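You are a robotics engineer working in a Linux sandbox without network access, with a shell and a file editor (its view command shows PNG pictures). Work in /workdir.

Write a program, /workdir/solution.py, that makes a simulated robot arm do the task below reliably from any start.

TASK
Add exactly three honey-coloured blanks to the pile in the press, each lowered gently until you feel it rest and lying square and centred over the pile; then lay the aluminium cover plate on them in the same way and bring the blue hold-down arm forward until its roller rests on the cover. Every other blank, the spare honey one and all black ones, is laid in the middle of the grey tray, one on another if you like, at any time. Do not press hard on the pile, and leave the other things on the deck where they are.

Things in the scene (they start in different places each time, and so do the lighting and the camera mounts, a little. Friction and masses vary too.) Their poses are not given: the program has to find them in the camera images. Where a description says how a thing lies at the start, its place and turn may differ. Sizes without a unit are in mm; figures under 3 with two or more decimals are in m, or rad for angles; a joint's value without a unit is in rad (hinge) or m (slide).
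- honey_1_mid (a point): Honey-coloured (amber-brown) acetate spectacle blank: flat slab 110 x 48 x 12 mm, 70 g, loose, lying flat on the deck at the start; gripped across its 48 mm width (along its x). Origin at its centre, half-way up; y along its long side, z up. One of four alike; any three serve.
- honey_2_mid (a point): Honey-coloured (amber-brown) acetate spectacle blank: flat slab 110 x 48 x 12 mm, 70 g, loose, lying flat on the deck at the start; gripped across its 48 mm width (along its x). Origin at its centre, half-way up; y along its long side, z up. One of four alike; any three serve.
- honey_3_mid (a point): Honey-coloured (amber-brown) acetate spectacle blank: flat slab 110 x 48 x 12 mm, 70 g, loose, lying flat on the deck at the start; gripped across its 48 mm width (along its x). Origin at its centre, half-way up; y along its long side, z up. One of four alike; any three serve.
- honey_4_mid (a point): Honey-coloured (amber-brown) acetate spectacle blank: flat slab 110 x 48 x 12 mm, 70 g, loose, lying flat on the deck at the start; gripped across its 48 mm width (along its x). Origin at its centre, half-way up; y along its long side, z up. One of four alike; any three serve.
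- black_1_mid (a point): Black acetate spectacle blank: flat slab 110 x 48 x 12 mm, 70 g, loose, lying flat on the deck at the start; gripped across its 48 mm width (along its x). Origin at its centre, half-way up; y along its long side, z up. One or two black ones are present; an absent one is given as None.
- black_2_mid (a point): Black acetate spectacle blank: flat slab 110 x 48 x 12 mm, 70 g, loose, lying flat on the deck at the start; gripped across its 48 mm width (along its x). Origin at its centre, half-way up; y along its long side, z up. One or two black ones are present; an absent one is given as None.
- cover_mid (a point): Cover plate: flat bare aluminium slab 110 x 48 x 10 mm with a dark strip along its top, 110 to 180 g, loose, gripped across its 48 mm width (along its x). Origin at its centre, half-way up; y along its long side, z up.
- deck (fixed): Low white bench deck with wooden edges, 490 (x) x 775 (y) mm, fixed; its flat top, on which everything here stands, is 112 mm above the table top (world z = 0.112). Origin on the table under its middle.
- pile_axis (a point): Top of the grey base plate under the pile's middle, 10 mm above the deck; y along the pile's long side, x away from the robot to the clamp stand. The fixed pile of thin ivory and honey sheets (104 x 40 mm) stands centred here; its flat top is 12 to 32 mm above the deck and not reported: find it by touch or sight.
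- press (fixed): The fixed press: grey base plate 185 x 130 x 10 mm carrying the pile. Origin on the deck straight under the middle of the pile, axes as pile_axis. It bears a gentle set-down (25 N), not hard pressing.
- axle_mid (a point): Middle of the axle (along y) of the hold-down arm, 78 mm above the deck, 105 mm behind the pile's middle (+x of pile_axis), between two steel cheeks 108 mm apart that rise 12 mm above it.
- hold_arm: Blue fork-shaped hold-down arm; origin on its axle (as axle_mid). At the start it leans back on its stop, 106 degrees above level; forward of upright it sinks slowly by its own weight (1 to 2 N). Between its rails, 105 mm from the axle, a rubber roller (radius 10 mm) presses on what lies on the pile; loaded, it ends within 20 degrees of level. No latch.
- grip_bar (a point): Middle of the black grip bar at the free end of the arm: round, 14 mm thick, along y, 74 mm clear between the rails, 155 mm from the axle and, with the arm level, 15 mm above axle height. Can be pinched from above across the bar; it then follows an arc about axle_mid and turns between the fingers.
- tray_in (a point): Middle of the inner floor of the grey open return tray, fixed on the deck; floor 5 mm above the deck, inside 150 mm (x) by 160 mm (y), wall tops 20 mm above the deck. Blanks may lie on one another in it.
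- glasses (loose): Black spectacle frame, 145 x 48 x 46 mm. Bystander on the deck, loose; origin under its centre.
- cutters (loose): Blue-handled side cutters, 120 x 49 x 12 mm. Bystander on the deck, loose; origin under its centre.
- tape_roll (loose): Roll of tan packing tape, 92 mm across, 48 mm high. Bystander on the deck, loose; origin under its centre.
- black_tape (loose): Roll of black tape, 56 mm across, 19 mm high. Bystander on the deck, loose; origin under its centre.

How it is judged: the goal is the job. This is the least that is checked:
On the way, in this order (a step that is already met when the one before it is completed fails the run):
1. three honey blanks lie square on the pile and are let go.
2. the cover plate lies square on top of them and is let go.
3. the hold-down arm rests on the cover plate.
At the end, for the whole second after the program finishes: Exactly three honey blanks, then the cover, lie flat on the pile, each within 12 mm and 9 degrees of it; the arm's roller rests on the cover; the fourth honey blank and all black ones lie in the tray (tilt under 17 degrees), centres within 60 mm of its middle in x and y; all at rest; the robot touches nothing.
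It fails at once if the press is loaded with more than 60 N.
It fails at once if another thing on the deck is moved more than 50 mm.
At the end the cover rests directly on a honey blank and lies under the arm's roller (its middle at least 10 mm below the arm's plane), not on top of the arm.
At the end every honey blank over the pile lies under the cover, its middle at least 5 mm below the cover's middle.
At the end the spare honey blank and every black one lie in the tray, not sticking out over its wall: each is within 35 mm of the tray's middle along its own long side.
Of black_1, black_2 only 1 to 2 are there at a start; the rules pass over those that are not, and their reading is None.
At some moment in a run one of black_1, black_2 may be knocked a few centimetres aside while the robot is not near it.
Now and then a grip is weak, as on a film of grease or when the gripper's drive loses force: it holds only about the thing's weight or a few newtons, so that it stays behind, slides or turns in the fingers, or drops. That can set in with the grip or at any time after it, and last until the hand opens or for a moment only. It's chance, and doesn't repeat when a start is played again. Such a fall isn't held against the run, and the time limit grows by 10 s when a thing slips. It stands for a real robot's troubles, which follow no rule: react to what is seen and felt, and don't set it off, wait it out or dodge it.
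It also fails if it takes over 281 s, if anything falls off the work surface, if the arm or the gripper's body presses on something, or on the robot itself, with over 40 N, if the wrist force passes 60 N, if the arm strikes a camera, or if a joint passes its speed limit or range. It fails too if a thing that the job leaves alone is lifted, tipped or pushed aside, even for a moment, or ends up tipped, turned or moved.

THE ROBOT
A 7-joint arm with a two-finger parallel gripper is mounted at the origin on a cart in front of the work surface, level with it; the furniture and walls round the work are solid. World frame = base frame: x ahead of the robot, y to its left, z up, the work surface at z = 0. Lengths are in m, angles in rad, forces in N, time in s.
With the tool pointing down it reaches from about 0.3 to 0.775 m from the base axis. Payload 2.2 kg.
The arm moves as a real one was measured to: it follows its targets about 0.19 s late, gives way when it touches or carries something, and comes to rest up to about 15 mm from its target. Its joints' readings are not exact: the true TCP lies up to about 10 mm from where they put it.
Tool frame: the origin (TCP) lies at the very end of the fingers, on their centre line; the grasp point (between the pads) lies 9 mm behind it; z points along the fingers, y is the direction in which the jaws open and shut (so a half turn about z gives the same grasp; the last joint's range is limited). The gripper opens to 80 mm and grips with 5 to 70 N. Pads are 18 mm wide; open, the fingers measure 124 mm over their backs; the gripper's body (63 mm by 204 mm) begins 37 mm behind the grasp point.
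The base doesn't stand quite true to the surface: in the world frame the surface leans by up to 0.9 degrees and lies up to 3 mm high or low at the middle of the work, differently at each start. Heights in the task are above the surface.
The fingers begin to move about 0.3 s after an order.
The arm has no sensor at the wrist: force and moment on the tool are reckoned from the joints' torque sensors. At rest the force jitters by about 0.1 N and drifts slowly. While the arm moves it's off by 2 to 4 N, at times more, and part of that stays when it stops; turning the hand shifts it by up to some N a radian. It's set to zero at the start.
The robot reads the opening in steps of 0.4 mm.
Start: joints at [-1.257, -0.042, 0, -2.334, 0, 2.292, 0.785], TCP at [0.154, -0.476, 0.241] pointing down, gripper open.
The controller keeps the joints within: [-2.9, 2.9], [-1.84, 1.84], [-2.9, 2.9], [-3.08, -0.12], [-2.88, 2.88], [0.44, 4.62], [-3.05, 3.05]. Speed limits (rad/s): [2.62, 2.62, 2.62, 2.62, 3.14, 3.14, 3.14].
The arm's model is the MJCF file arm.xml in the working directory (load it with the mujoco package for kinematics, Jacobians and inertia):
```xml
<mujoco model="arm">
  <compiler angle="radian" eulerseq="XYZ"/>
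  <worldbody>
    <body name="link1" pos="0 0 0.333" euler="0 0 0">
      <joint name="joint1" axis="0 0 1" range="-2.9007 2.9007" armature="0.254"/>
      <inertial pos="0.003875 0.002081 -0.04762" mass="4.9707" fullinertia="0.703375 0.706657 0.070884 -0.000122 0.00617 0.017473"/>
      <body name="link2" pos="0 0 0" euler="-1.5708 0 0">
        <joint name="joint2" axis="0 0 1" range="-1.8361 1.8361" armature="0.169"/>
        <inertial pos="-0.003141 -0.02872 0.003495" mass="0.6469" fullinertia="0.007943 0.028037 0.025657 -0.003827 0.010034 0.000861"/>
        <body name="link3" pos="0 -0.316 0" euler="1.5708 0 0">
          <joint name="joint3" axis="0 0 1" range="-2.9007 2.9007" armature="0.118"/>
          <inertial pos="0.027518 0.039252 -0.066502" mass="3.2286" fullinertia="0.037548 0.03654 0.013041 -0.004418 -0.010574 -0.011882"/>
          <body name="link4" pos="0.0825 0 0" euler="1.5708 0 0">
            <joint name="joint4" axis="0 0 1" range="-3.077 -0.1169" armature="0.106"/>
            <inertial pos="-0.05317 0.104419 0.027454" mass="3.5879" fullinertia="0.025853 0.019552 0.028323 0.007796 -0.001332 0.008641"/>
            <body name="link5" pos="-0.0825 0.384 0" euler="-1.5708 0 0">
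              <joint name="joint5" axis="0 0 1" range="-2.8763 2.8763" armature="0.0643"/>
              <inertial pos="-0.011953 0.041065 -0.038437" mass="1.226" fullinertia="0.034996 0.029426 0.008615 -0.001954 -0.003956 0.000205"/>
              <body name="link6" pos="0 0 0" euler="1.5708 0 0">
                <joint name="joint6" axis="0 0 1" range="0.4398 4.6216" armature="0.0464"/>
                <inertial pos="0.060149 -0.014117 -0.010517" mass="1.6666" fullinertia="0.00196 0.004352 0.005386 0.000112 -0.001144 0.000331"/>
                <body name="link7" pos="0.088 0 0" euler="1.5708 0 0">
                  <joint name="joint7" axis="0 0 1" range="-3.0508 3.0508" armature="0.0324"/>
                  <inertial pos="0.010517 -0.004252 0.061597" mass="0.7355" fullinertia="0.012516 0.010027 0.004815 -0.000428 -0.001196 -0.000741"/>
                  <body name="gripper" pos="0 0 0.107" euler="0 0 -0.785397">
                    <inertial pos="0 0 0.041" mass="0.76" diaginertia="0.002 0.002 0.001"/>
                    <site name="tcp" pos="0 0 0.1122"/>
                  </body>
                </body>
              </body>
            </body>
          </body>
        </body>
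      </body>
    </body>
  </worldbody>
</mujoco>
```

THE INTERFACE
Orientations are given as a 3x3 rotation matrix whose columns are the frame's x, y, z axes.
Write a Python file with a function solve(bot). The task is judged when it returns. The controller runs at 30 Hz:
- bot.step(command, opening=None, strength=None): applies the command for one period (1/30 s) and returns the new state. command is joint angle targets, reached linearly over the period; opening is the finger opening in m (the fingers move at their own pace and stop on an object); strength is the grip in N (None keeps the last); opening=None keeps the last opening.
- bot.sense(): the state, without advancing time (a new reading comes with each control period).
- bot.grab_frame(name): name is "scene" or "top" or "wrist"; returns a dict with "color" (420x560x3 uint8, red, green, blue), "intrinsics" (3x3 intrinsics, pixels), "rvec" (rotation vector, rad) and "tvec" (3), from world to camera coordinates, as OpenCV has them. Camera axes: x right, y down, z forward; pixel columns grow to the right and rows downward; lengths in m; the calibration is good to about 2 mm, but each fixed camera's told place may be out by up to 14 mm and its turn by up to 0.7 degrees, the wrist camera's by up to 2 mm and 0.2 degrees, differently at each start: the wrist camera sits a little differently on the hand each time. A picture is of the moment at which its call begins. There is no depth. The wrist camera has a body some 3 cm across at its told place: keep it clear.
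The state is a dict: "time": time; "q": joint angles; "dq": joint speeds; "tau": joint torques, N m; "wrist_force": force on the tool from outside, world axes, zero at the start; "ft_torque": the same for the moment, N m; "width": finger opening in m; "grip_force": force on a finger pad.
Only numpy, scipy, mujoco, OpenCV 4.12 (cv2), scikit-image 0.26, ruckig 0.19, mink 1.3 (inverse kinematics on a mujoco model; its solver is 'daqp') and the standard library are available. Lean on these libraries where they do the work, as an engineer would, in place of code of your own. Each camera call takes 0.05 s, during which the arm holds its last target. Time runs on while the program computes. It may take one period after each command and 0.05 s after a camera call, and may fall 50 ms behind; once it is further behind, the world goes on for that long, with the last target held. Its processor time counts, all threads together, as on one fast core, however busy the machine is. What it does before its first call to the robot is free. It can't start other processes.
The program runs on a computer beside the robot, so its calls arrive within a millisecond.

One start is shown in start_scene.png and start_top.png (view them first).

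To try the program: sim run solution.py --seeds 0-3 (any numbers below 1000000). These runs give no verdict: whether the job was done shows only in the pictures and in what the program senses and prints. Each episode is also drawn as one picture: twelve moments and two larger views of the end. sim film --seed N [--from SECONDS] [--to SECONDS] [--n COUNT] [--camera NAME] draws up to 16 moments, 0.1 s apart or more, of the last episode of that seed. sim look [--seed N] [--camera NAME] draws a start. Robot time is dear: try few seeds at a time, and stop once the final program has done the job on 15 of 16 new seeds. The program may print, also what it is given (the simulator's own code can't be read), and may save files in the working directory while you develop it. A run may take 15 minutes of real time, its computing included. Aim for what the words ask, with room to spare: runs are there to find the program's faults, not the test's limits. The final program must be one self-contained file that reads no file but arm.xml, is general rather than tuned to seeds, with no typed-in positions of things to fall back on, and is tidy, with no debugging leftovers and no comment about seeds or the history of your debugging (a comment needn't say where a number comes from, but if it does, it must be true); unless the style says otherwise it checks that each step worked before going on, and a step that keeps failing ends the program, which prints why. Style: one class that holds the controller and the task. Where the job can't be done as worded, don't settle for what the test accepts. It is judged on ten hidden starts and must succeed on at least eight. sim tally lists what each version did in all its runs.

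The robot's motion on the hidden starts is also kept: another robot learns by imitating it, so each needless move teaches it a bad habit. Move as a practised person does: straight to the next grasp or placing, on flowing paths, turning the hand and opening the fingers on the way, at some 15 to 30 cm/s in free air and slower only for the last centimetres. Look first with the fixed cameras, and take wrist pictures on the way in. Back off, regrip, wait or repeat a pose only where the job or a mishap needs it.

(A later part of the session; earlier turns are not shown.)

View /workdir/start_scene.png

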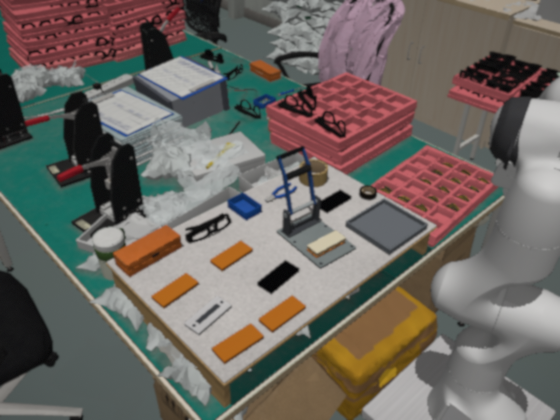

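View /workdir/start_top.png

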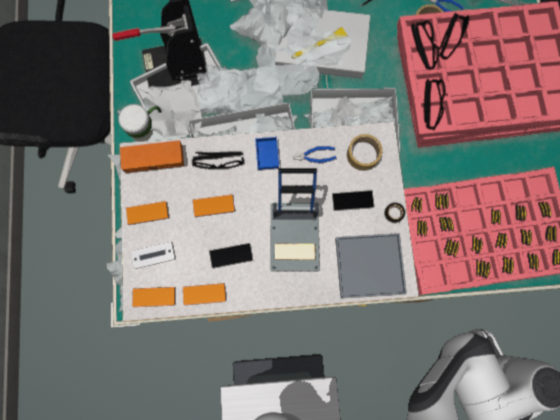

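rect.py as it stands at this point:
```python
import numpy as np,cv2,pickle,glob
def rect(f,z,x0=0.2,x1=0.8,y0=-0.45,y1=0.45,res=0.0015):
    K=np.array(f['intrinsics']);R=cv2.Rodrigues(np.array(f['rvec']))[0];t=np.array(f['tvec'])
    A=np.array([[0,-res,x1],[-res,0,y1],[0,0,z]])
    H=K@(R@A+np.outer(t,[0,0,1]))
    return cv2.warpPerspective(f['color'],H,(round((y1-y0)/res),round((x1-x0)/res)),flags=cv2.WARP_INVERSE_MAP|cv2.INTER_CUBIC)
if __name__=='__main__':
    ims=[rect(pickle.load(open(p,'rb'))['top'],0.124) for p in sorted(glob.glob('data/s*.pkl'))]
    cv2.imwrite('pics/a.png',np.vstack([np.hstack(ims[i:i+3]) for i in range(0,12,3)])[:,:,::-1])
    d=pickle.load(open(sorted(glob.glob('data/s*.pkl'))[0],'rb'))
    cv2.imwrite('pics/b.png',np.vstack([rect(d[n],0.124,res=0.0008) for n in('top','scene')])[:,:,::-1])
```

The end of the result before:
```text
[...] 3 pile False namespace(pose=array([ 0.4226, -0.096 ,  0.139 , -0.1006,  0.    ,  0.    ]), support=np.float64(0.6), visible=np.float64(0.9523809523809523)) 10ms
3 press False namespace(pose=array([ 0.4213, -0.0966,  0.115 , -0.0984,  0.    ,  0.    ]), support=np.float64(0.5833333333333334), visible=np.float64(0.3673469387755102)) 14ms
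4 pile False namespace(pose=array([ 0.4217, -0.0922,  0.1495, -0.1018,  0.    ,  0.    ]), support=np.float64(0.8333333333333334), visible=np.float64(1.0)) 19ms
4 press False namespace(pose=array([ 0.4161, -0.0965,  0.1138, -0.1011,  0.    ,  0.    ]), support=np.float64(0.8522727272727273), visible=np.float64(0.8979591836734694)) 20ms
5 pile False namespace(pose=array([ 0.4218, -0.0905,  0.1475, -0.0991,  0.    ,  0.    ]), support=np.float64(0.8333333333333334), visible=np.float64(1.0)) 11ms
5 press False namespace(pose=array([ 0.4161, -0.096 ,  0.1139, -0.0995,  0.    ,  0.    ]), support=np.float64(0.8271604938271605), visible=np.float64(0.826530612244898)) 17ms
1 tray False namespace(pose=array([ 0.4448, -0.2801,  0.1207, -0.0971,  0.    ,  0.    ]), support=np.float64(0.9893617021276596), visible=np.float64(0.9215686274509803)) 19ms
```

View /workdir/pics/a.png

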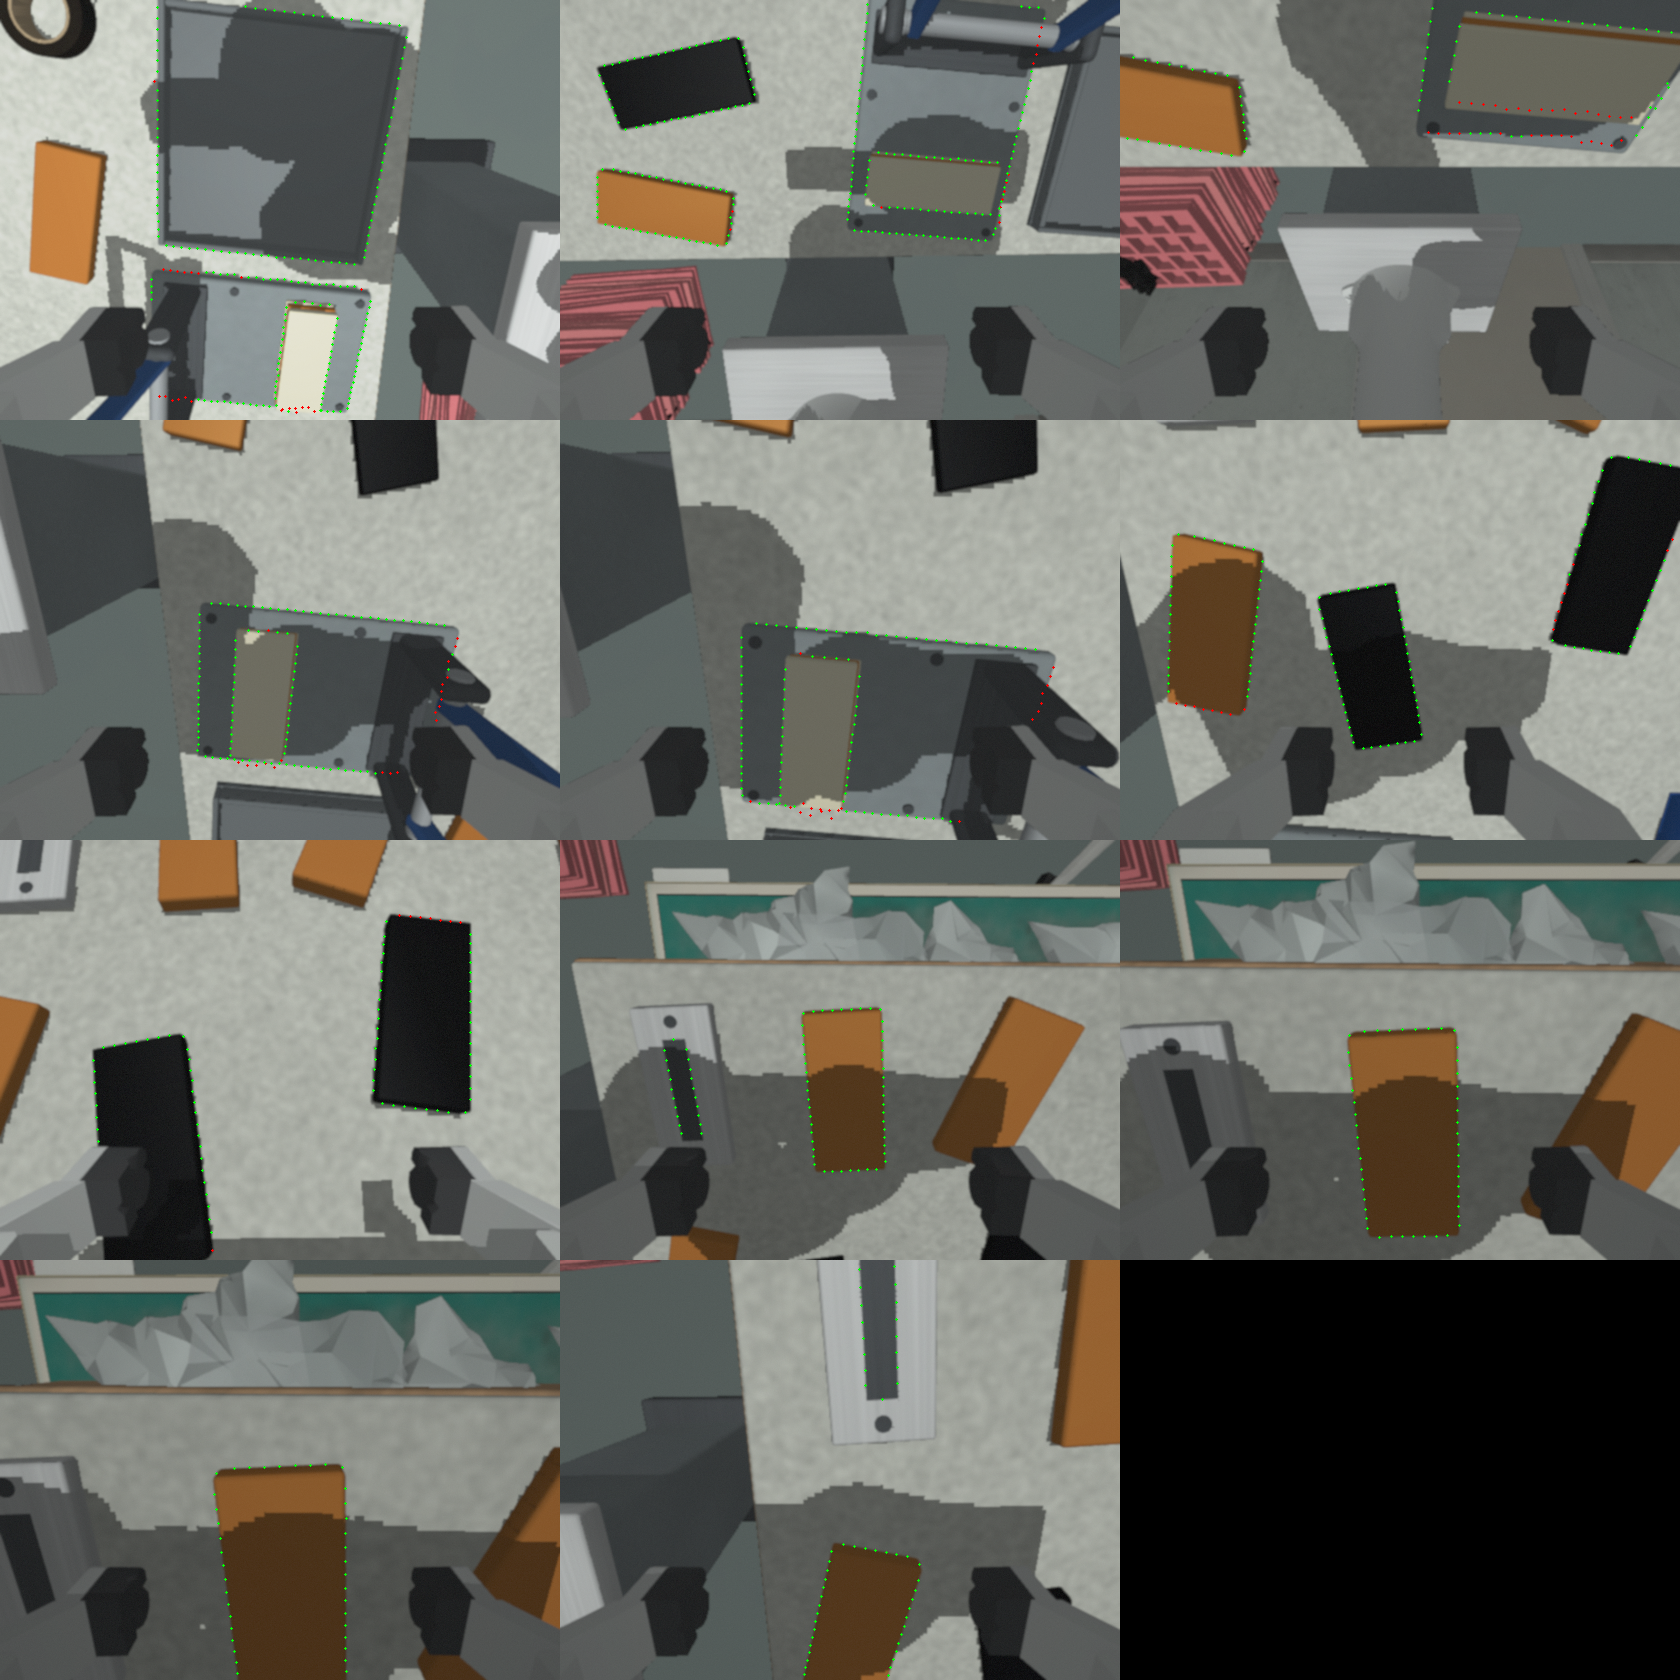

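```bash
cd /workdir; cat > solution.py <<'E'
"""Stack three honey blanks and the cover in the press, close it, and lay the other blanks in the tray.

A pose is (x, y, z, yaw, roll about y, lean about x). The hand's frame is laid out like a slab's: origin at
the TCP, x along the jaws, y towards the wrist camera, z up the fingers. The fixed cameras find everything
roughly, the wrist camera corrects each goal on the way in, and every set-down ends by touch.
"""
import itertools
from collections import deque
from types import SimpleNamespace as Record

import cv2
import mink
import mujoco
import numpy as np
import ruckig
from scipy.interpolate import BSpline, make_interp_spline
from scipy.optimize import least_squares
from scipy.spatial.transform import Rotation

# The scene.
DECK_Z = 0.112
DECK_HALF = np.array([0.245, 0.3875])
SLAB_HALF = {"honey": (0.024, 0.055, 0.006), "black": (0.024, 0.055, 0.006), "cover": (0.024, 0.055, 0.005)}
TRAY_FLOOR = 0.005
AXLE = np.array([0.105, 0.0, 0.078])
ARM_OPEN = np.radians(106)
ROLLER = (0.105, 0.0)  # along and above the hold-down arm, from its axle
BAR = (0.155, 0.015)
ROLLER_RADIUS = 0.010

# Looks from above for template matching: rectangles (x from, x to, half length in y, all in mm; shade).
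SKETCH = {
    "honey": [(-34, 34, 65, 0), (-24, 24, 55, 1)],
    "black": [(-34, 34, 65, 0), (-24, 24, 55, 1)],
    "cover": [(-22, 22, 54, 0), (-7, 7, 36, 1)],
    "press": [(-52, 95, 78, 0), (-50, 95, 65, 1), (-20, 20, 52, 0)],
    "tray": [(-90, 90, 95, 0), (-80, 80, 85, 1)],
}

# The robot.
PERIOD = 1 / 30
LAG = 0.19
EXTRA_LAG = np.array([-0.02, 0.025, -0.02, 0.04, -0.01, 0.0, 0.0])
FRICTION = np.array([0.009, 0.012, 0.0, 0.013, 0.013, 0.017, 0.012])  # target lead that gets a joint moving
TOOL_IN_HAND = np.array([[0.0, 1, 0], [1, 0, 0], [0, 0, -1]])
HAND_BOXES = [((0, 0, 0.088), (0.102, 0.0315, 0.042), 0.0),  # centre, half sizes, rounding
              ((0, 0.067, 0.092), (0.005, 0.005, 0.005), 0.015),
              ((0, 0, 0.200), (0.030, 0.030, 0.050), 0.040)]
WRIST_BOX = ((0, 0.035, 0), (0.025, 0.060, 0.025), 0.028)  # the housing of joint 6, y along its axis

# The way of working.
CRUISE_SPEED = 0.28
TURN_SPEED = 1.5
CREEP_SPEED = 0.018
SLAB_OPENING = 0.068
BAR_OPENING = 0.044
SLAB_GRIP = 40.0
BAR_GRIP = 15.0
TIP_GAP = 0.0035  # fingertips above the underside of a gripped slab
TOUCH_FORCE = 3.0
BUMP_FORCE = 15.0
MAX_TRIES = 5


class Mishap(Exception):
    """A step did not work."""


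def rotation(pose):
    return Rotation.from_euler("ZYX", pose[..., 3:]).as_matrix()


def to_world(pose, points):
    return np.asarray(points) @ rotation(pose).T + pose[:3]


def to_local(pose, points):
    return (np.asarray(points) - pose[:3]) @ rotation(pose)


def make_pose(position, matrix, near_yaw=0.0):
    angles = Rotation.from_matrix(matrix).as_euler("ZYX")
    angles[0] += 2 * np.pi * np.round((near_yaw - angles[0]) / (2 * np.pi))
    return np.r_[position, angles]


def compose(outer, inner):
    inner = np.asarray(inner, float)
    return make_pose(to_world(outer, inner[:3]), rotation(outer) @ rotation(inner), outer[3] + inner[3])


def invert(pose):
    return make_pose(to_local(pose, np.zeros(3)), rotation(pose).T, -pose[3])


def facing(pose, yaw):
    """The pose of a symmetric thing, given half turns until its yaw is nearest to `yaw`."""
    turns = round((yaw - pose[3]) / np.pi)
    return np.r_[pose[:3], pose[3] + turns * np.pi, pose[4:] * (-1) ** turns]


def raised(pose, height):
    return pose + [0, 0, height, 0, 0, 0]


def corners(centre, half):
    return np.array(centre) + np.array(list(itertools.product((-1, 1), repeat=3))) * half


def box_distance(points, centre, half, rounding):
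    beyond = np.abs(points - centre) - half
    return np.linalg.norm(np.maximum(beyond, 0), axis=-1) + np.minimum(beyond.max(axis=-1), 0) - rounding


def project(view, points):
    pixels = points @ view.matrix[:, :3].T + view.matrix[:, 3]
    return pixels[:, :2] / pixels[:, 2:]


def on_arm(angle, along, above, side=0.0):
    """A point of the hold-down arm, in the frame of the press."""
    c, s = np.cos(angle), np.sin(angle)
    return AXLE + np.stack(np.broadcast_arrays(above * s - along * c, side, along * s + above * c), axis=-1)


class PressLoader:
    """The arm's controller, its eyes and the task."""

    def __init__(self, bot):
        cv2.setNumThreads(1)
        self.bot = bot
        model = mujoco.MjModel.from_xml_path("arm.xml")
        self.planned, self.measured = mink.Configuration(model), mink.Configuration(model)
        self.tool_task = mink.FrameTask("tcp", "site", 1.0, 1.0)
        self.elbow_task = mink.PostureTask(model, cost=[0, 0, 0.02, 0, 0, 0, 0])
        self.elbow_task.set_target(np.zeros(7))
        self.joint_limits = [mink.ConfigurationLimit(model, min_distance_from_limits=0.03)]

        self.read(bot.sense())
        self.planned.update(np.array(self.state["q"]))
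        self.pose = self.hand = facing(self.hand, -np.pi)  # the reference that the hand follows
        self.trail = deque([(self.now, self.planned.q, self.pose)], maxlen=30)
        self.forces = deque(maxlen=30)
        self.trim, self.nudge, self.error = np.zeros(7), np.zeros(7), np.zeros(7)
        self.opening, self.strength = SLAB_OPENING, SLAB_GRIP

        self.deck = self.press = self.tray = None
        self.slabs, self.decoys = [], []
        self.anchors = {}  # per thing: where the top camera put it, and how far that was out
        self.white = None  # the deck's brightness in the top camera
        self.lens = None  # the wrist camera's projection from the hand's frame
        self.last_picture = -np.inf
        self.held = None
        self.arm_angle = ARM_OPEN

    # ---------------------------------------------------------------- the task

    def run(self):
        try:
            self.survey()
            while job := self.next_job():
                self.attempt(*job)
            print(f"Done after {self.now:.0f} s.")
        except Mishap as why:
            print(f"Giving up after {self.now:.0f} s: {why}.")

    def next_job(self):
        """The thing to move next and where it goes: first the tray is filled, then the press."""
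        for place in (self.tray, self.press):
            if place.stack and not place.stack[-1].checked and place.stack[-1].astray:
                return place.stack.pop(), place
        loose = [s for s in self.slabs if not any(s is t for t in self.tray.stack + self.press.stack)]
        spare_wanted = all(s.kind != "honey" for s in self.tray.stack)
        for place, kinds in ((self.tray, ("black", "honey") if spare_wanted else ("black",)),
                             (self.press, ("honey",)), (self.press, ("cover",))):
            if choice := [s for s in loose if s.kind in kinds]:
                return min(choice, key=lambda s: np.linalg.norm(s.pose[:2] - place.pose[:2])), place
        return None if self.press.closed else (self.press, None)

    def attempt(self, thing, place):
        try:
            if place is None:
                self.close_press()
            else:
                self.pick(thing, place)
                self.lay(thing, place)
        except Mishap as why:
            print(f"{self.now:.1f} s, {thing.kind}: {why}")
            thing.failures += 1
            raise

    def unchecked(self):
        return [p.stack[-1] for p in (self.tray, self.press) if p.stack and not p.stack[-1].checked]

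    def pick(self, slab, place):
        self.opening, self.strength = SLAB_OPENING, SLAB_GRIP
        side, hold = self.choose_grasp(slab)

        def goal():
            return compose(facing(slab.pose, side), hold)

        slab.looks = 0
        self.travel(goal, watch=[slab, self.tray, self.press] + self.unchecked(), target=slab, headroom=0.085)
        self.grip(2 * SLAB_HALF[slab.kind][0])
        in_hand = compose(invert(self.hand), facing(slab.pose, side))
        slab.in_hand = in_hand * [0, 1, 1, 0, 0, 1]
        self.held = slab

    def choose_grasp(self, slab):
        """The side of the camera and the hand's pose on the slab that leave most room with least turning."""
        options, costs = [], []
        depth = TIP_GAP - SLAB_HALF[slab.kind][2]
        bearing = np.arctan2(slab.pose[1], slab.pose[0])
        for turns in range(-2, 2):
            pose = facing(slab.pose, slab.pose[3] + turns * np.pi)
            last_joint = abs(bearing - pose[3] - np.pi / 4)
            if last_joint < 2.85:
                for shift, lean in itertools.product((0, -0.012, 0.012, -0.024, 0.024), (0, -0.12, 0.12, -0.24, 0.24)):
                    hold = np.array([0, shift, depth + 0.006 * abs(lean), 0, 0, lean])
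                    options.append((pose[3], hold, compose(pose, hold)))
                    costs.append(last_joint + 0.5 * abs(pose[3] - self.pose[3]) + 30 * abs(shift) + 6 * abs(lean))
        room = self.clearance(np.array([o[2] for o in options]))
        best = np.argmin(np.array(costs) + 400 * np.maximum(0.012 - room, 0))
        self.room = room[best]
        return options[best][:2]

    def seat(self, slab, place):
        """Where the slab lies when it rests on the stack in the tray or the press."""
        return raised(place.pose, self.stack_height(place) + SLAB_HALF[slab.kind][2])

    def stack_height(self, place):
        return place.floor + sum(2 * SLAB_HALF[s.kind][2] for s in place.stack)

    def lay(self, slab, place):
        side = 0.0 if abs(self.pose[3]) < np.pi / 2 else -np.pi

        def goal():
            return compose(facing(self.seat(slab, place), side), invert(slab.in_hand))

        slab.looks = 0
        doubt = 0.004 if place.stack else 0.007
        if not self.travel(goal, watch=[slab], doubt=doubt, headroom=0.05):
            raise Mishap("felt nothing under the slab")
        slab.pose = compose(self.hand, slab.in_hand)
        early = slab.pose[2] - self.seat(slab, place)[2]
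        place.floor += early
        self.release(SLAB_OPENING)
        place.stack.append(slab)
        slab.place, slab.checked, slab.astray = place, False, False

    def close_press(self):
        side = 0.0 if abs(self.pose[3]) < np.pi / 2 else -np.pi

        def pinch(angle):
            return facing(compose(self.press.pose, np.r_[on_arm(angle, *BAR) - [0, 0, 0.009], 0, 0, 0]), side)

        self.travel(lambda: pinch(self.arm_angle), watch=self.unchecked(), headroom=0.055, opening=BAR_OPENING)
        self.strength = BAR_GRIP
        self.grip(0.014)
        closed = np.arcsin((self.stack_height(self.press) + ROLLER_RADIUS - AXLE[2]) / ROLLER[0])
        arc = np.array([pinch(a) for a in np.linspace(self.arm_angle, closed - 0.08, 120)])
        touched = self.follow(arc, creep=0.08 * BAR[0] + 0.006, speed=0.18, stiff=False)
        self.release(0.034)
        self.follow(np.linspace(self.pose, raised(self.pose, 0.08), 30))
        self.wait(0.3)
        self.press.closed = touched
        if not touched:
            raise Mishap("the roller did not touch")

    # ---------------------------------------------------------------- hand and arm

    def read(self, state):
        self.state, self.now = state, state["time"]
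        self.measured.update(np.array(state["q"]))
        tool = self.measured.get_transform_frame_to_world("tcp", "site")
        self.hand = make_pose(tool.translation(), tool.rotation().as_matrix() @ TOOL_IN_HAND,
                              state["q"][0] + state["q"][2] - state["q"][6] - np.pi / 4)

    def joints_for(self, pose):
        tool = mink.SO3.from_matrix(rotation(pose) @ TOOL_IN_HAND)
        self.tool_task.set_target(mink.SE3.from_rotation_and_translation(tool, pose[:3]))
        for _ in range(2):
            move = mink.solve_ik(self.planned, [self.tool_task, self.elbow_task], 1.0, "daqp", 1e-6,
                                 limits=self.joint_limits)
            self.planned.integrate_inplace(move, 1.0)
        return self.planned.q

    def due(self):
        """The joint angles and the pose that the lagging arm should have by now."""
        times = [entry[0] for entry in self.trail]
        values = np.array([np.r_[entry[1], entry[2]] for entry in self.trail])
        return np.split(np.array([np.interp(self.now - LAG, times, column) for column in values.T]), [7])

    def command(self, pose, stiff=True):
        """One control period. Friction is fed forward; a stiff arm also trims away what error remains."""
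        q = self.joints_for(pose)
        then, before, _ = self.trail[-1]
        speed = (q - before) / (self.now + PERIOD - then)
        self.trail.append((self.now + PERIOD, q, pose))
        if stiff:
            error = np.clip(self.due()[0] - self.state["q"], -0.03, 0.03)
            self.error += 0.5 * (error - self.error)
            self.trim = np.clip(self.trim + 2.5 * PERIOD * self.error, -0.05, 0.05)
        else:
            self.error *= 0.8
        if np.abs(speed).max() > 1e-3:
            self.nudge += 0.4 * (FRICTION * np.tanh(speed / 0.015) + EXTRA_LAG * speed - self.nudge)
        self.pose = pose
        self.read(self.bot.step(q + self.nudge + self.trim + 0.5 * self.error, self.opening, self.strength))
        self.forces.append(np.array(self.state["wrist_force"]))

    def wait(self, seconds, until=lambda: False, stiff=False):
        end = self.now + seconds
        while self.now < end and not until():
            self.command(self.pose, stiff)

    def grip(self, width):
        self.opening = 0.0
        self.wait(0.35, stiff=True)
        self.wait(1.2, until=lambda: self.state["grip_force"] > 0.5 * self.strength
                  and self.state["width"] < width + 0.002)
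        if abs(self.state["width"] - width) > 0.004:
            raise Mishap(f"the fingers closed to {1000 * self.state['width']:.0f} mm")

    def release(self, opening):
        self.held, self.opening = None, opening
        width = self.state["width"]
        self.wait(1.0, until=lambda: self.state["width"] > min(width + 0.003, opening - 0.002))

    def felt(self):
        """The change of force over the last half second, which the sensor's slow drift does not reach."""
        if len(self.forces) < 18:
            return np.zeros(3)
        forces = np.array(self.forces)
        return forces[-2:].mean(axis=0) - np.median(forces[-18:-7], axis=0)

    def ease_off(self, trim):
        """After a touch, take the reference back to where the hand has come to rest."""
        ahead, wound = self.pose, self.trim
        rest = np.r_[self.due()[1][:2], self.hand[2], self.due()[1][3:]]
        for share in (0.5, 0.85, 1.0):
            self.trim = wound + share * (trim - wound)
            self.trail.append((self.now, self.joints_for(ahead + share * (rest - ahead)), rest))
            self.command(ahead + share * (rest - ahead), stiff=False)

    # ---------------------------------------------------------------- paths

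    def clearance(self, poses):
        """For each pose, the least distance of hand and wrist from the press's stand and arm."""
        across, rail = np.linspace(-0.045, 0.045, 10), np.linspace(0, BAR[0], 14)
        rods = [(on_arm(0, 0, 0, np.linspace(-0.06, 0.06, 13)), 0.0065),
                (on_arm(self.arm_angle, *ROLLER, across), ROLLER_RADIUS), (on_arm(self.arm_angle, *BAR, across), 0.007)]
        for side in (-1, 1):
            rods.append((on_arm(self.arm_angle, rail, rail * BAR[1] / BAR[0], side * 0.041), 0.008))
            for edge in (-1, 1):
                rods.append((np.linspace(AXLE + [edge * 0.016, side * 0.056, -0.065],
                                         AXLE + [edge * 0.007, side * 0.056, 0.007], 7), 0.005))
        points = to_world(self.press.pose, np.vstack([p for p, _ in rods]))
        radii = np.concatenate([np.full(len(p), r) for p, r in rods])

        frames = rotation(poses)
        local = (points - poses[:, None, :3]) @ frames
        fingers = ((0, 0, 0.03), (self.opening / 2 + 0.02, 0.012, 0.03), 0.0)
        lowest = ((0, 0, 0.003), (0.046, 0.058, 0.006), 0.0) if self.held else fingers
        distances = [box_distance(local, *box) for box in HAND_BOXES + [lowest]]
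        up = frames[:, :, 2]
        flange = poses[:, :3] + 0.219 * up
        axis = np.cross(up, flange * [1, 1, 0])
        axis /= np.linalg.norm(axis, axis=1, keepdims=True)
        outward = np.cross(axis, up)
        wrist = (points - (flange - 0.088 * outward)[:, None]) @ np.stack([outward, axis, up], axis=2)
        distances.append(box_distance(wrist, *WRIST_BOX))
        return (np.min(distances, axis=0) - radii).min(axis=1)

    def curve(self, goal, vias, height):
        """A spline that rises from the present pose, passes the via points and comes straight down on the goal."""
        start = self.pose
        track = np.vstack([start[:2], *vias, goal[:2]])
        run = np.r_[0, np.cumsum(np.linalg.norm(np.diff(track, axis=0), axis=1) + 1e-6)]
        shares = np.linspace(0, 1, int(run[-1] / 0.075) + 3)
        middle = start + shares[:, None] * (goal - start)
        middle[:, :2] = make_interp_spline(run / run[-1], track, k=1)(shares)
        middle[:, 2] = height
        middle[0, 2] -= 0.12 * (height - start[2])
        middle[-1, 2] -= 0.12 * (height - goal[2])
        control = np.vstack([start, (start + middle[0]) / 2, middle, 0.4 * goal + 0.6 * middle[-1], goal])
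        if abs(height - start[2]) < 0.01:
            control = control[2:]
            control[0] = start
        knots = np.r_[0, 0, 0, np.linspace(0, 1, len(control) - 2), 1, 1, 1]
        return BSpline(knots, control, 3)(np.linspace(0, 1, 180))

    def route(self, goal, headroom):
        """The shortest of a family of curves that keeps clear of the press."""
        ground = self.press.pose[2]
        lowest = max(goal[2] + headroom, ground + 0.08, ground + self.stack_height(self.press) + 0.035,
                     min(self.pose[2] + 0.04, ground + 0.12), self.pose[2] - 0.005)
        ends = to_local(self.press.pose, [self.pose[:3], goal[:3]])
        detours = [[]]
        for front, wide in itertools.product((0.02, 0.04, 0.065), (0.10, 0.16, 0.23)):
            detours.append([(min(u, -front), np.sign(v) * wide if abs(v) > 0.05 else v, 0)
                            for u, v, _ in ends if u > -front or abs(v) > wide])
        if self.press.looks == 0 and ends[0, 1] * ends[1, 1] < 0:
            detours, lowest = [d for d in detours if len(d) == 2], lowest + 0.02
        paths = [self.curve(goal, to_world(self.press.pose, d)[:, :2] if d else [], lowest + extra)
                 for d, extra in itertools.product(detours, (0, 0.03))]
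        paths.sort(key=lambda p: np.linalg.norm(np.diff(p[:, :3], axis=0), axis=1).sum())
        best, best_spare = None, -np.inf
        for path in paths:
            poses = np.vstack([path[::6], goal])
            room = self.clearance(poses)
            wanted = np.full(len(poses), 0.022)
            for end in (0, -1):
                away = np.linalg.norm(poses[:, :2] - poses[end, :2], axis=1)
                wanted = np.minimum(wanted, min(room[end], 0.012) - 0.001 + 0.12 * away)
            spare = (room - wanted).min()
            if spare > best_spare:
                best, best_spare = path, spare
            if spare >= 0:
                break
        self.spare = best_spare
        return best

    def travel(self, goal, watch=(), target=None, headroom=0.05, doubt=0.0, opening=None):
        """Go to goal(), which pictures may change on the way; with `doubt` in its height, go on until touch."""
        aim = goal()
        path = self.route(aim, headroom)
        creep = 0.0
        if doubt:
            path = np.vstack([path, np.linspace(aim, raised(aim, -doubt - 0.012), 20)[1:]])
            creep = 2 * doubt + 0.012
        self.opening = opening or self.opening
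        return self.follow(path, creep, shift=lambda: goal() - aim, watch=watch, target=target)

    def follow(self, path, creep=0.0, speed=CRUISE_SPEED, shift=lambda: np.zeros(6), watch=(), target=None,
               stiff=True):
        """Run along the path, slowing towards its end, of which the last `creep` metres are felt for a touch.

        The last two centimetres before that wait until the hand is lined up and has seen its `target`.
        Returns whether a touch ended the move.
        """
        steps = np.linalg.norm(np.diff(path[:, :3], axis=0), axis=1) + 1e-7
        gone = np.r_[0, np.cumsum(steps)]
        left = gone[-1] - gone
        arrival = CREEP_SPEED + 3.2 * np.maximum(left - creep, 0) if creep else 0.045 + 3.2 * left
        speeds = np.minimum(np.minimum(arrival, 0.08 + 3.5 * gone), speed)[1:]
        turns = np.linalg.norm(np.diff(path[:, 3:], axis=0), axis=1)
        times = np.r_[0, np.cumsum(((steps / speeds) ** 4 + (turns / TURN_SPEED) ** 4) ** 0.25)]
        pose_at = make_interp_spline(times, path, k=1)
        gate = np.interp(gone[-1] - creep - (0.008 if creep else 0.02), gone, times)

        # Axis 0 is the path's own clock; the other six carry the correction of its goal.
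        motion, profile, generator = ruckig.InputParameter(7), ruckig.Trajectory(7), ruckig.Ruckig(7)
        motion.synchronization = ruckig.Synchronization.No
        motion.max_velocity = [1.0] + [0.10] * 3 + [0.8] * 3
        motion.max_acceleration = [4.0] + [0.4] * 3 + [3.0] * 3
        motion.max_jerk = [30.0] + [3.0] * 3 + [20.0] * 3
        clock, deadline = self.now, self.now + times[-1] + 3.0
        correction, cleared, trouble, trims = shift(), not stiff, None, deque([self.trim], maxlen=8)
        while True:
            at = motion.current_position[0]
            remaining = np.interp(at, times, left) - creep
            if not trouble:
                try:
                    if self.glance(watch, np.interp(at, times, gone), remaining, cleared):
                        correction = shift()
                    self.check_safety(deadline)
                except Mishap as why:
                    trouble, stop = why, min(at + 0.2, times[-1])
            if remaining < 0.06 and not cleared:
                behind = np.abs(correction - motion.current_position[1:]) + np.abs(self.due()[1] - self.hand)
                cleared = (np.all(behind < [0.004, 0.005, 0.005, 0.04, 0.04, 0.04])
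                           and (target is None or target.looks > 0 and target.range < 0.08))
            if remaining < 0.012 and self.felt()[2] > (TOUCH_FORCE if creep else 2 * TOUCH_FORCE):
                self.ease_off(trims[0])
                return True
            motion.target_position = [stop if trouble else times[-1] if cleared else gate, *correction]
            generator.calculate(motion, profile)
            elapsed, clock = min(self.now + PERIOD - clock, 0.1), self.now + PERIOD
            motion.current_position, motion.current_velocity, motion.current_acceleration = profile.at_time(elapsed)
            self.command(pose_at(motion.current_position[0]) + motion.current_position[1:], stiff)
            trims.append(self.trim)
            if profile.duration <= elapsed and (trouble or cleared):
                if trouble:
                    raise trouble
                return False

    def check_safety(self, deadline):
        if self.held and self.state["width"] < 0.040:
            raise Mishap("it slipped out of the fingers")
        if np.linalg.norm(self.felt()) > BUMP_FORCE:
            raise Mishap("the hand bumped into something")
        if self.now > deadline:
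            raise Mishap("the hand could not line up with its goal")

    # ---------------------------------------------------------------- looking

    def picture(self, name):
        """A picture with its projection, and a mask of the pixels that the robot does not hide."""
        frame = self.bot.grab_frame(name)
        turn, shift = cv2.Rodrigues(np.array(frame["rvec"], float))[0], np.ravel(frame["tvec"])
        view = Record(name=name, color=frame["color"], matrix=np.array(frame["intrinsics"]) @ np.c_[turn, shift],
                      eye=-turn.T @ shift, hand=self.hand, free=np.ones(frame["color"].shape[:2], np.uint8))
        if name == "wrist":
            gap = self.state["width"] / 2
            solids = [to_world(self.hand, corners((side * (gap + 0.012), 0, 0.024), (0.015, 0.012, 0.026)))
                      for side in (-1, 1)]
        else:
            joints = self.measured.data.xpos[2:]
            solids = [np.vstack([corners(a, 0.085), corners(b, 0.085)]) for a, b in zip(joints, joints[1:])]
            solids.append(to_world(self.hand, corners((0, 0.02, 0.07), (0.11, 0.07, 0.07))))
        for solid in solids:
            cv2.fillConvexPoly(view.free, cv2.convexHull(project(view, solid).astype(np.int32)), 0)
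        self.read(self.bot.sense())
        self.last_picture = self.now
        return view

    def survey(self):
        """Find the deck and everything on it with the fixed cameras."""
        top, scene, wrist = self.picture("top"), self.picture("scene"), self.picture("wrist")
        self.lens = wrist.matrix @ np.vstack([np.c_[rotation(self.hand), self.hand[:3]], [0, 0, 0, 1]])
        ahead, plane = self.rectify(top, np.array([0.55, 0, DECK_Z, 0, 0, 0]), (0.45, 0.6), 0.005)
        brightness = cv2.blur(ahead.min(axis=2).astype(np.float32), tuple((2 * DECK_HALF / 0.005).astype(int)),
                              borderType=cv2.BORDER_CONSTANT)
        self.deck = np.r_[plane @ np.r_[cv2.minMaxLoc(brightness)[3], 1], 0, 0, 0]
        self.white = float(np.percentile(self.rectify(top, self.deck, DECK_HALF, 0.01)[0].max(axis=2), 70))

        self.press, self.tray = (self.survey_place(top, kind) for kind in ("press", "tray"))
        self.press.closed = False
        slanted = self.fit(scene, self.press, self.press.pose, (0.03, 0.03, 0, 0.03, 0, 0, 0.008), (14, 6, 3, 2))
        if slanted and slanted.support > 0.5:
            self.press.floor = np.clip(slanted.floor, 0.012, 0.032)
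        for kind, least, most in (("honey", 4, 4), ("black", 1, 2), ("cover", 1, 1)):
            hits = self.search_deck(top, kind)
            found = [h for h in hits if h.score > 0.78][:most]
            if len(found) < least:
                raise Mishap(f"the top camera shows {len(found)} {kind} slabs")
            self.decoys += hits[len(found):]
            self.slabs += [self.new_thing(top, kind, hit.pose) for hit in found]

    def survey_place(self, top, kind):
        hits = self.match(top, kind, raised(self.deck, 0.015), DECK_HALF, np.linspace(-0.36, 0.36, 7), 0.005)
        if self.press or kind == "tray":
            pass
        if not hits:
            raise Mishap(f"the top camera does not show the {kind}")
        return self.new_thing(top, kind, raised(hits[0].pose, -0.015))

    def new_thing(self, top, kind, pose):
        thing = Record(kind=kind, pose=pose, looks=0, failures=0, range=np.inf, stack=[], place=None,
                       floor=TRAY_FLOOR if kind == "tray" else 0.022)
        fit = self.fit(top, thing, pose, (0.005, 0.005, 0, 0.1, 0, 0, 0), (3, 2))
        thing.pose = thing.surveyed = fit.pose if fit else pose
        return thing

    def search_deck(self, top, kind):
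        hits = self.match(top, kind, raised(self.deck, 0.012), DECK_HALF, np.linspace(-1.5, 1.5, 16), 0.005)
        for hit in hits:
            hit.pose = raised(hit.pose, -SLAB_HALF[kind][2])
        return hits

    def corrected(self, pose):
        """A pose from the top camera, less the error that the wrist camera found in nearby things."""
        if not self.anchors:
            return pose
        places, errors = (np.array(column) for column in zip(*self.anchors.values()))
        weights = 1 / (np.sum((places - pose[:2]) ** 2, axis=1) + 0.05 ** 2)
        return pose + np.r_[weights @ errors / weights.sum(), 0, 0, 0]

    def in_view(self, thing):
        half = {"press": (0.05, 0.06, 0), "tray": (0.08, 0.06, 0)}.get(thing.kind, (0.024, 0.058, 0))
        local = to_local(self.hand, to_world(thing.pose, corners((0, 0, 0.006), half)))
        pixels = project(Record(matrix=self.lens), local)
        return local[:, 2].max() < -0.02 and np.all((pixels > 8) & (pixels < (552, 412)))

    def glance(self, watch, gone, remaining, cleared):
        """Take a wrist picture if one of the watched things calls for it; returns whether one was taken."""
        if self.now < self.last_picture + 0.2:
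            return False
        for thing in watch:
            if thing is self.held:
                if thing.looks == 0 and remaining < 0.09:
                    self.look_in_hand(thing)
                    return True
            elif thing.kind in ("press", "tray"):
                if thing.looks < (3 if thing.kind == "press" else 1) and not thing.stack and self.in_view(thing):
                    self.look_at_place(thing)
                    return True
            elif thing.place:
                if not thing.checked and self.in_view(thing):
                    self.look_at_laid(thing)
                    return True
            elif not cleared and remaining < 0.17 and self.in_view(thing):
                distance = np.linalg.norm(self.hand[:3] - thing.pose[:3])
                if thing.looks == 0 or distance < 0.078 < thing.range:
                    self.look_at_loose(thing)
                    return True
        return False

    def update(self, thing, pose):
        """Adopt a pose seen by the wrist camera, and move what it has not seen yet along with it."""
        thing.pose, thing.range = pose, np.linalg.norm(self.hand[:3] - pose[:3])
        thing.looks += 1
        if np.linalg.norm(pose[:3] - self.corrected(thing.surveyed)[:3]) < (0.02 if self.anchors else 0.05):
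            self.anchors[id(thing)] = thing.surveyed[:2], pose[:3] - thing.surveyed[:3]
        for other in self.slabs + [self.tray, self.press]:
            if other.range == np.inf and not other.stack:
                other.pose = self.corrected(other.surveyed)

    def look_at_place(self, place):
        view = self.picture("wrist")
        windows = (14, 6, 3, 2) if self.anchors else (40, 16, 6, 2)
        fit = self.fit(view, place, place.pose, (0.02, 0.02, 0.005, 0.03, 0, 0, 0.003 * (place is self.press)), windows)
        if fit and fit.support > 0.6:
            place.floor = fit.floor
            self.update(place, fit.pose)

    def look_at_loose(self, slab):
        view = self.picture("wrist")
        top_face = raised(slab.pose, SLAB_HALF[slab.kind][2])
        for reach, turns in ((0.02, [0]), (0.055, np.linspace(-0.6, 0.6, 7))):
            for hit in self.match(view, slab.kind, top_face, np.array([reach, reach]), turns, 0.0025)[:2]:
                guess = raised(hit.pose, -SLAB_HALF[slab.kind][2])
                fit = self.fit(view, slab, guess, (0.01, 0.01, 0.006, 0.1, 0, 0, 0), (10, 4, 2))
                if fit and fit.support > 0.7:
                    return self.update(slab, fit.pose)

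    def look_in_hand(self, slab):
        view = self.picture("wrist")
        slab.looks += 1
        fit = self.fit(view, slab, compose(view.hand, slab.in_hand), (0.005, 0.01, 0.005, 0.03, 0, 0.1, 0), (14, 5, 2))
        if fit:
            self.seen_in_hand = compose(invert(view.hand), fit.pose)

    def look_at_laid(self, slab):
        view = self.picture("wrist")
        fit = self.fit(view, slab, slab.pose, (0.01, 0.01, 0.002, 0.1, 0, 0, 0), (14, 5, 2))
        slab.checked = True

    # ---------------------------------------------------------------- image processing

    @staticmethod
    def cue(kind, rgb):
        """A shade that is higher on the thing than around it, in light and in shadow."""
        red, green, blue = np.moveaxis(rgb.astype(np.float32), -1, 0)
        total = red + green + blue + 40
        if kind == "honey":
            return 3 * np.clip((red - blue) / total, 0, 0.33)
        if kind == "pile":
            return 0.5 * np.log(total) + 4 * np.clip((red - blue) / total, -0.05, 0.08)
        if kind == "black":
            return -np.log(np.maximum(np.maximum(red, green), blue) + 12)
        return -np.log(total)

    @staticmethod
    def rectify(view, pose, reach, pixel):
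        """The picture as if seen from straight above the pose, and the map from its pixels to the world."""
        half = np.round(np.array(reach) / pixel).astype(int)
        axes = rotation(pose)[:, :2] * pixel
        plane = np.c_[axes, pose[:3] - axes @ half]
        return cv2.warpPerspective(view.color, view.matrix @ np.vstack([plane, [0, 0, 1]]), tuple(2 * half + 1),
                                   flags=cv2.WARP_INVERSE_MAP | cv2.INTER_LINEAR,
                                   borderMode=cv2.BORDER_REPLICATE), plane

    def match(self, view, kind, around, reach, turns, pixel):
        """Places within `reach` of a pose that look like the sketch of `kind`, best first."""
        step = 1000 * pixel
        first, last, half = (round(size / step) for size in SKETCH[kind][0][:3])
        x, y = np.meshgrid(np.arange(first, last + 1) * step, np.arange(-half, half + 1) * step)
        sketch = np.zeros(x.shape, np.float32)
        for low, high, length, shade in SKETCH[kind][1:]:
            inside = np.clip(np.min([x - low, high - x, length - abs(y)], axis=0) / step + 0.5, 0, 1)
            sketch += inside * (shade - sketch)
        hits = []
        for turn in turns:
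            pose = around + [0, 0, 0, turn, 0, 0]
            c, s = abs(np.cos(turn)), abs(np.sin(turn))
            patch, plane = self.rectify(view, pose, np.array([[c, s], [s, c]]) @ reach + pixel * np.array([last, half]),
                                        pixel)
            image = self.cue(kind, patch)
            if kind in ("press", "tray", "cover") and view.name == "top":
                red, green, blue = np.moveaxis(patch.astype(np.float32), -1, 0)
                value = np.maximum(np.maximum(red, green), blue)
                neutral = (np.minimum(np.minimum(red, green), blue) > 0.78 * value - 5) & (value > 0.28 * self.white)
                if kind == "cover":
                    image = np.where(neutral, image, image.min() - 0.5).astype(np.float32) if False else image
                else:
                    image = np.clip((0.92 - value / self.white) / 0.12, 0, 1) * neutral
            score = cv2.matchTemplate(image, sketch, cv2.TM_CCOEFF_NORMED)
            if kind == "cover" and view.name == "top":
                score -= cv2.matchTemplate(np.float32(~neutral), np.full_like(sketch, 1 / sketch.size), cv2.TM_CCORR)
            for row, column in np.argwhere((score > 0.45) & (score == cv2.dilate(score, np.ones((7, 7))))):
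                contrast = image[row:row + x.shape[0], column:column + x.shape[1]].std() / sketch.std()
                if contrast > 0.25:
                    where = plane @ [column - first, row + half, 1]
                    hits.append(Record(kind=kind, pose=np.r_[where, pose[3:]], score=score[row, column]))
        hits.sort(key=lambda hit: -hit.score)
        places = np.array([hit.pose[:3] for hit in hits]).reshape(-1, 3)
        open_, best = np.all(abs(to_local(around, places)[:, :2]) < reach, axis=1), []
        while open_.any():
            best.append(hits[np.argmax(open_)])
            open_ &= np.any(abs(to_local(best[-1].pose, places)[:, :2]) > (0.035, 0.075), axis=1)
        return best

    @staticmethod
    def shape(thing):
        """The boxes whose outlines are fitted: cue, centre, half sizes."""
        if thing.kind == "press":
            return [("press", (0.0425, 0, 0.005), (0.0925, 0.065, 0.005)),
                    ("pile", (0, 0, 0.005 + thing.floor / 2), (0.020, 0.052, thing.floor / 2 - 0.005))]
        if thing.kind == "tray":
            return [("tray", (0, 0, 0.01), (0.080, 0.085, 0.01))]
        if thing.kind == "cover":
            return [("cover", (0, 0, 0.005), (0.007, 0.036, 0))]
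        return [(thing.kind, (0, 0, 0), SLAB_HALF[thing.kind])]

    @staticmethod
    def outline(centre, half, eye):
        """Points along the silhouette of a box seen from `eye`, and the edge's direction at each."""
        centre, half = np.array(centre), np.array(half)
        points, tangents = [], []
        for along, sign_a, sign_b in itertools.product(range(3), (-1, 1), (-1, 1)):
            a, b = (along + 1) % 3, (along + 2) % 3
            count = int(half[along] / 0.0025) - 1
            if count > 3 and (sign_a * (eye - centre)[a] > half[a]) != (sign_b * (eye - centre)[b] > half[b]) \
                    or count > 0 and along == 0 and half[2] == 0 and sign_b > 0:
                edge = np.zeros((max(count, 4), 3))
                edge[:, along], edge[:, a], edge[:, b] = np.linspace(-1, 1, len(edge) + 2)[1:-1], sign_a, sign_b
                points.append(centre + edge * half)
                tangents.append(np.tile(np.eye(3)[along], (len(edge), 1)))
        return np.vstack(points), np.vstack(tangents)

    def find_edges(self, view, pose, kind, centre, half, window):
        """For the unhidden points of a box's outline, the edge in the picture within `window` pixels of each."""
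        points, tangents = self.outline(centre, half, to_local(pose, view.eye))
        at = project(view, to_world(pose, points))
        along = project(view, to_world(pose, points + 0.001 * tangents)) - at
        normals = along[:, ::-1] * [1, -1] / np.linalg.norm(along, axis=1, keepdims=True)
        normals *= np.sign(np.sum(normals * (at - project(view, to_world(pose, [centre]))), axis=1, keepdims=True))
        offsets = np.arange(-window - 3, window + 4)
        lines = (at[:, None] + offsets[:, None] * normals[:, None]).astype(np.float32)
        free = cv2.remap(view.free, lines, None, cv2.INTER_NEAREST)
        rgb = cv2.remap(view.color, lines, None, cv2.INTER_LINEAR, borderMode=cv2.BORDER_REPLICATE).astype(np.float32)
        shade = self.cue(kind, rgb)
        drop = (shade[:, 2:-4] - shade[:, 4:-2]) * free[:, :-6] * free[:, 6:]
        peak = np.argmax(drop * (1 - 0.4 * (offsets[3:-3] / window) ** 2), axis=1)[:, None]
        near = peak + np.arange(5)
        change = np.take_along_axis(np.sum((rgb[:, :-2] - rgb[:, 2:]) ** 2, axis=2), near, axis=1) + 1e-6
        edges = at + normals * np.average(offsets[near + 1], axis=1, weights=change)[:, None]
        found = np.take_along_axis(drop, peak, axis=1)[:, 0] > 0.08
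        lifts = (kind == "pile") & (points[:, 2] > centre[2])
        return [a[free[:, window:window + 7].all(axis=1)] for a in (points, lifts, normals, edges, found)]

    def fit(self, view, thing, guess, slack, windows):
        """Fit the thing's outline to edges in the picture, searched for in ever narrower windows.

        `slack` is how far the six values of the pose and the pile's height are expected to be out.
        """
        start, slack = np.r_[guess, thing.floor], np.array(slack, float)
        loose = np.diag(slack)[slack > 0]
        change = np.zeros(len(loose))
        for window in windows:
            values = start + change @ loose
            shape = self.shape(Record(kind=thing.kind, floor=values[6]))
            parts = [self.find_edges(view, values[:6], *box, window) for box in shape]
            points, lifts, normals, edges, found = (np.concatenate(column) for column in zip(*parts))
            if found.sum() < 12:
                return None

            def misfit(x):
                trial = start + x @ loose
                moved = points + np.outer(lifts, [0, 0, trial[6] - values[6]])
                return np.sum((project(view, to_world(trial[:6], moved)) - edges) * normals, axis=1)

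            change = least_squares(lambda x: np.r_[misfit(x)[found], 0.5 * x], change, loss="cauchy",
                                   f_scale=max(0.5, window / 6), max_nfev=6).x
        values = start + change @ loose
        return Record(pose=values[:6], floor=values[6], support=np.mean(found & (abs(misfit(change)) < 1.2)))


def solve(bot):
    PressLoader(bot).run()
E
cat > off.py <<'E'
# offline: survey + grasp choice + routes on saved starts
import pickle,glob,time,numpy as np,cv2,sys
import solution as S
np.set_printoptions(precision=3,suppress=True,linewidth=170)
class Bot:
    def __init__(s,d):s.d=d
    def sense(s):return s.d['s']
    def grab_frame(s,n):return s.d[n]
if __name__=='__main__':
  for p in sorted(glob.glob('data/s*.pkl')):
    L=S.PressLoader(Bot(pickle.load(open(p,'rb'))));t=time.process_time()
    try:L.survey()
    except S.Mishap as e: print(p,'FAIL',e);continue
    print(p[5:],'%.0fms'%(1e3*(time.process_time()-t)),'press',L.press.pose[[0,1,3]],'h %.4f'%L.press.floor,'tray',L.tray.pose[[0,1,3]],len(L.slabs))
    for s in L.slabs:
        side,hold=L.choose_grasp(s)
        if L.room<.03 or hold[1] or hold[5]:
            t=time.process_time();L.route(S.compose(S.facing(s.pose,side),hold),.085)
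            print('    ',s.kind,S.to_local(L.press.pose,s.pose[:3]),'yaw %.2f side %.2f'%(s.pose[3]-L.press.pose[3],side),hold[[1,5]],'room %.3f spare %.3f'%(L.room,L.spare),'%.0fms'%(1e3*(time.process_time()-t)))
E
python off.py
```

```text
s23524480.pkl 281ms press [ 0.45  -0.061 -0.09 ] h 0.0138 tray [ 0.448 -0.26   0.029] 7
     honey [ 0.251 -0.097  0.006] yaw 0.25 side -2.98 [ 0.024 -0.24 ] room -0.013 spare 0.001 6ms
s23524682.pkl 225ms press [ 0.531 -0.001  0.083] h 0.0196 tray [ 0.442 -0.218  0.059] 7
     honey [ 0.107 -0.147  0.006] yaw 0.03 side -3.03 [0. 0.] room 0.021 spare 0.010 11ms
s23526049.pkl 232ms press [ 0.415 -0.094  0.012] h 0.0241 tray [ 0.437 -0.293  0.015] 6
     honey [ 0.256 -0.09   0.006] yaw 0.02 side -3.11 [ 0.024 -0.24 ] room -0.016 spare 0.001 6ms
s23526082.pkl 193ms press [ 0.425 -0.086 -0.115] h 0.0197 tray [ 0.452 -0.27  -0.104] 7
     honey [ 0.203 -0.105  0.006] yaw -0.14 side -0.25 [-0.024  0.24 ] room -0.014 spare 0.001 9ms
s23531679.pkl 272ms press [ 0.483 -0.02  -0.098] h 0.0282 tray [ 0.433 -0.233  0.049] 7
     cover [ 0.145 -0.196  0.007] yaw 0.31 side -2.93 [0. 0.] room 0.016 spare 0.005 8ms
s23532764.pkl 305ms press [ 0.426  0.012 -0.047] h 0.0120 tray [ 0.485 -0.182  0.085] 7
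     cover [ 0.207 -0.126  0.007] yaw 0.42 side -2.77 [ 0.024 -0.24 ] room -0.002 spare 0.001 10ms
s23533337.pkl 319ms press [ 0.497 -0.044 -0.024] h 0.0249 tray [ 0.431 -0.242  0.099] 7
     honey [ 0.161 -0.164  0.006] yaw 0.01 side -3.16 [ 0.012 -0.12 ] room 0.014 spare 0.003 10ms
s23535345.pkl 322ms press [ 0.466 -0.006 -0.05 ] h 0.0245 tray [ 0.452 -0.272 -0.011] 6
     honey [ 0.192 -0.216  0.006] yaw -0.06 side -3.25 [0. 0.] room 0.017 spare 0.006 10ms
s23539888.pkl 322ms press [ 0.548 -0.012  0.051] h 0.0133 tray [ 0.45  -0.237 -0.068] 6
     honey [ 0.057 -0.168  0.006] yaw -0.15 side -0.10 [0. 0.] room 0.029 spare 0.018 10ms
s23540046.pkl 286ms press [ 0.481 -0.038 -0.072] h 0.0186 tray [ 0.447 -0.248  0.046] 6
     honey [ 0.161 -0.175  0.006] yaw 0.15 side -3.07 [ 0.   -0.12] room 0.015 spare 0.004 9ms
s23540172.pkl 167ms press [ 0.551 -0.047  0.045] h 0.0126 tray [ 0.451 -0.26   0.061] 7
s23542683.pkl 250ms press [ 0.501 -0.011 -0.094] h 0.0320 tray [ 0.488 -0.211 -0.038] 7
     black [ 0.156 -0.214  0.006] yaw -0.05 side -0.15 [0. 0.] room 0.027 spare 0.016 11ms
```

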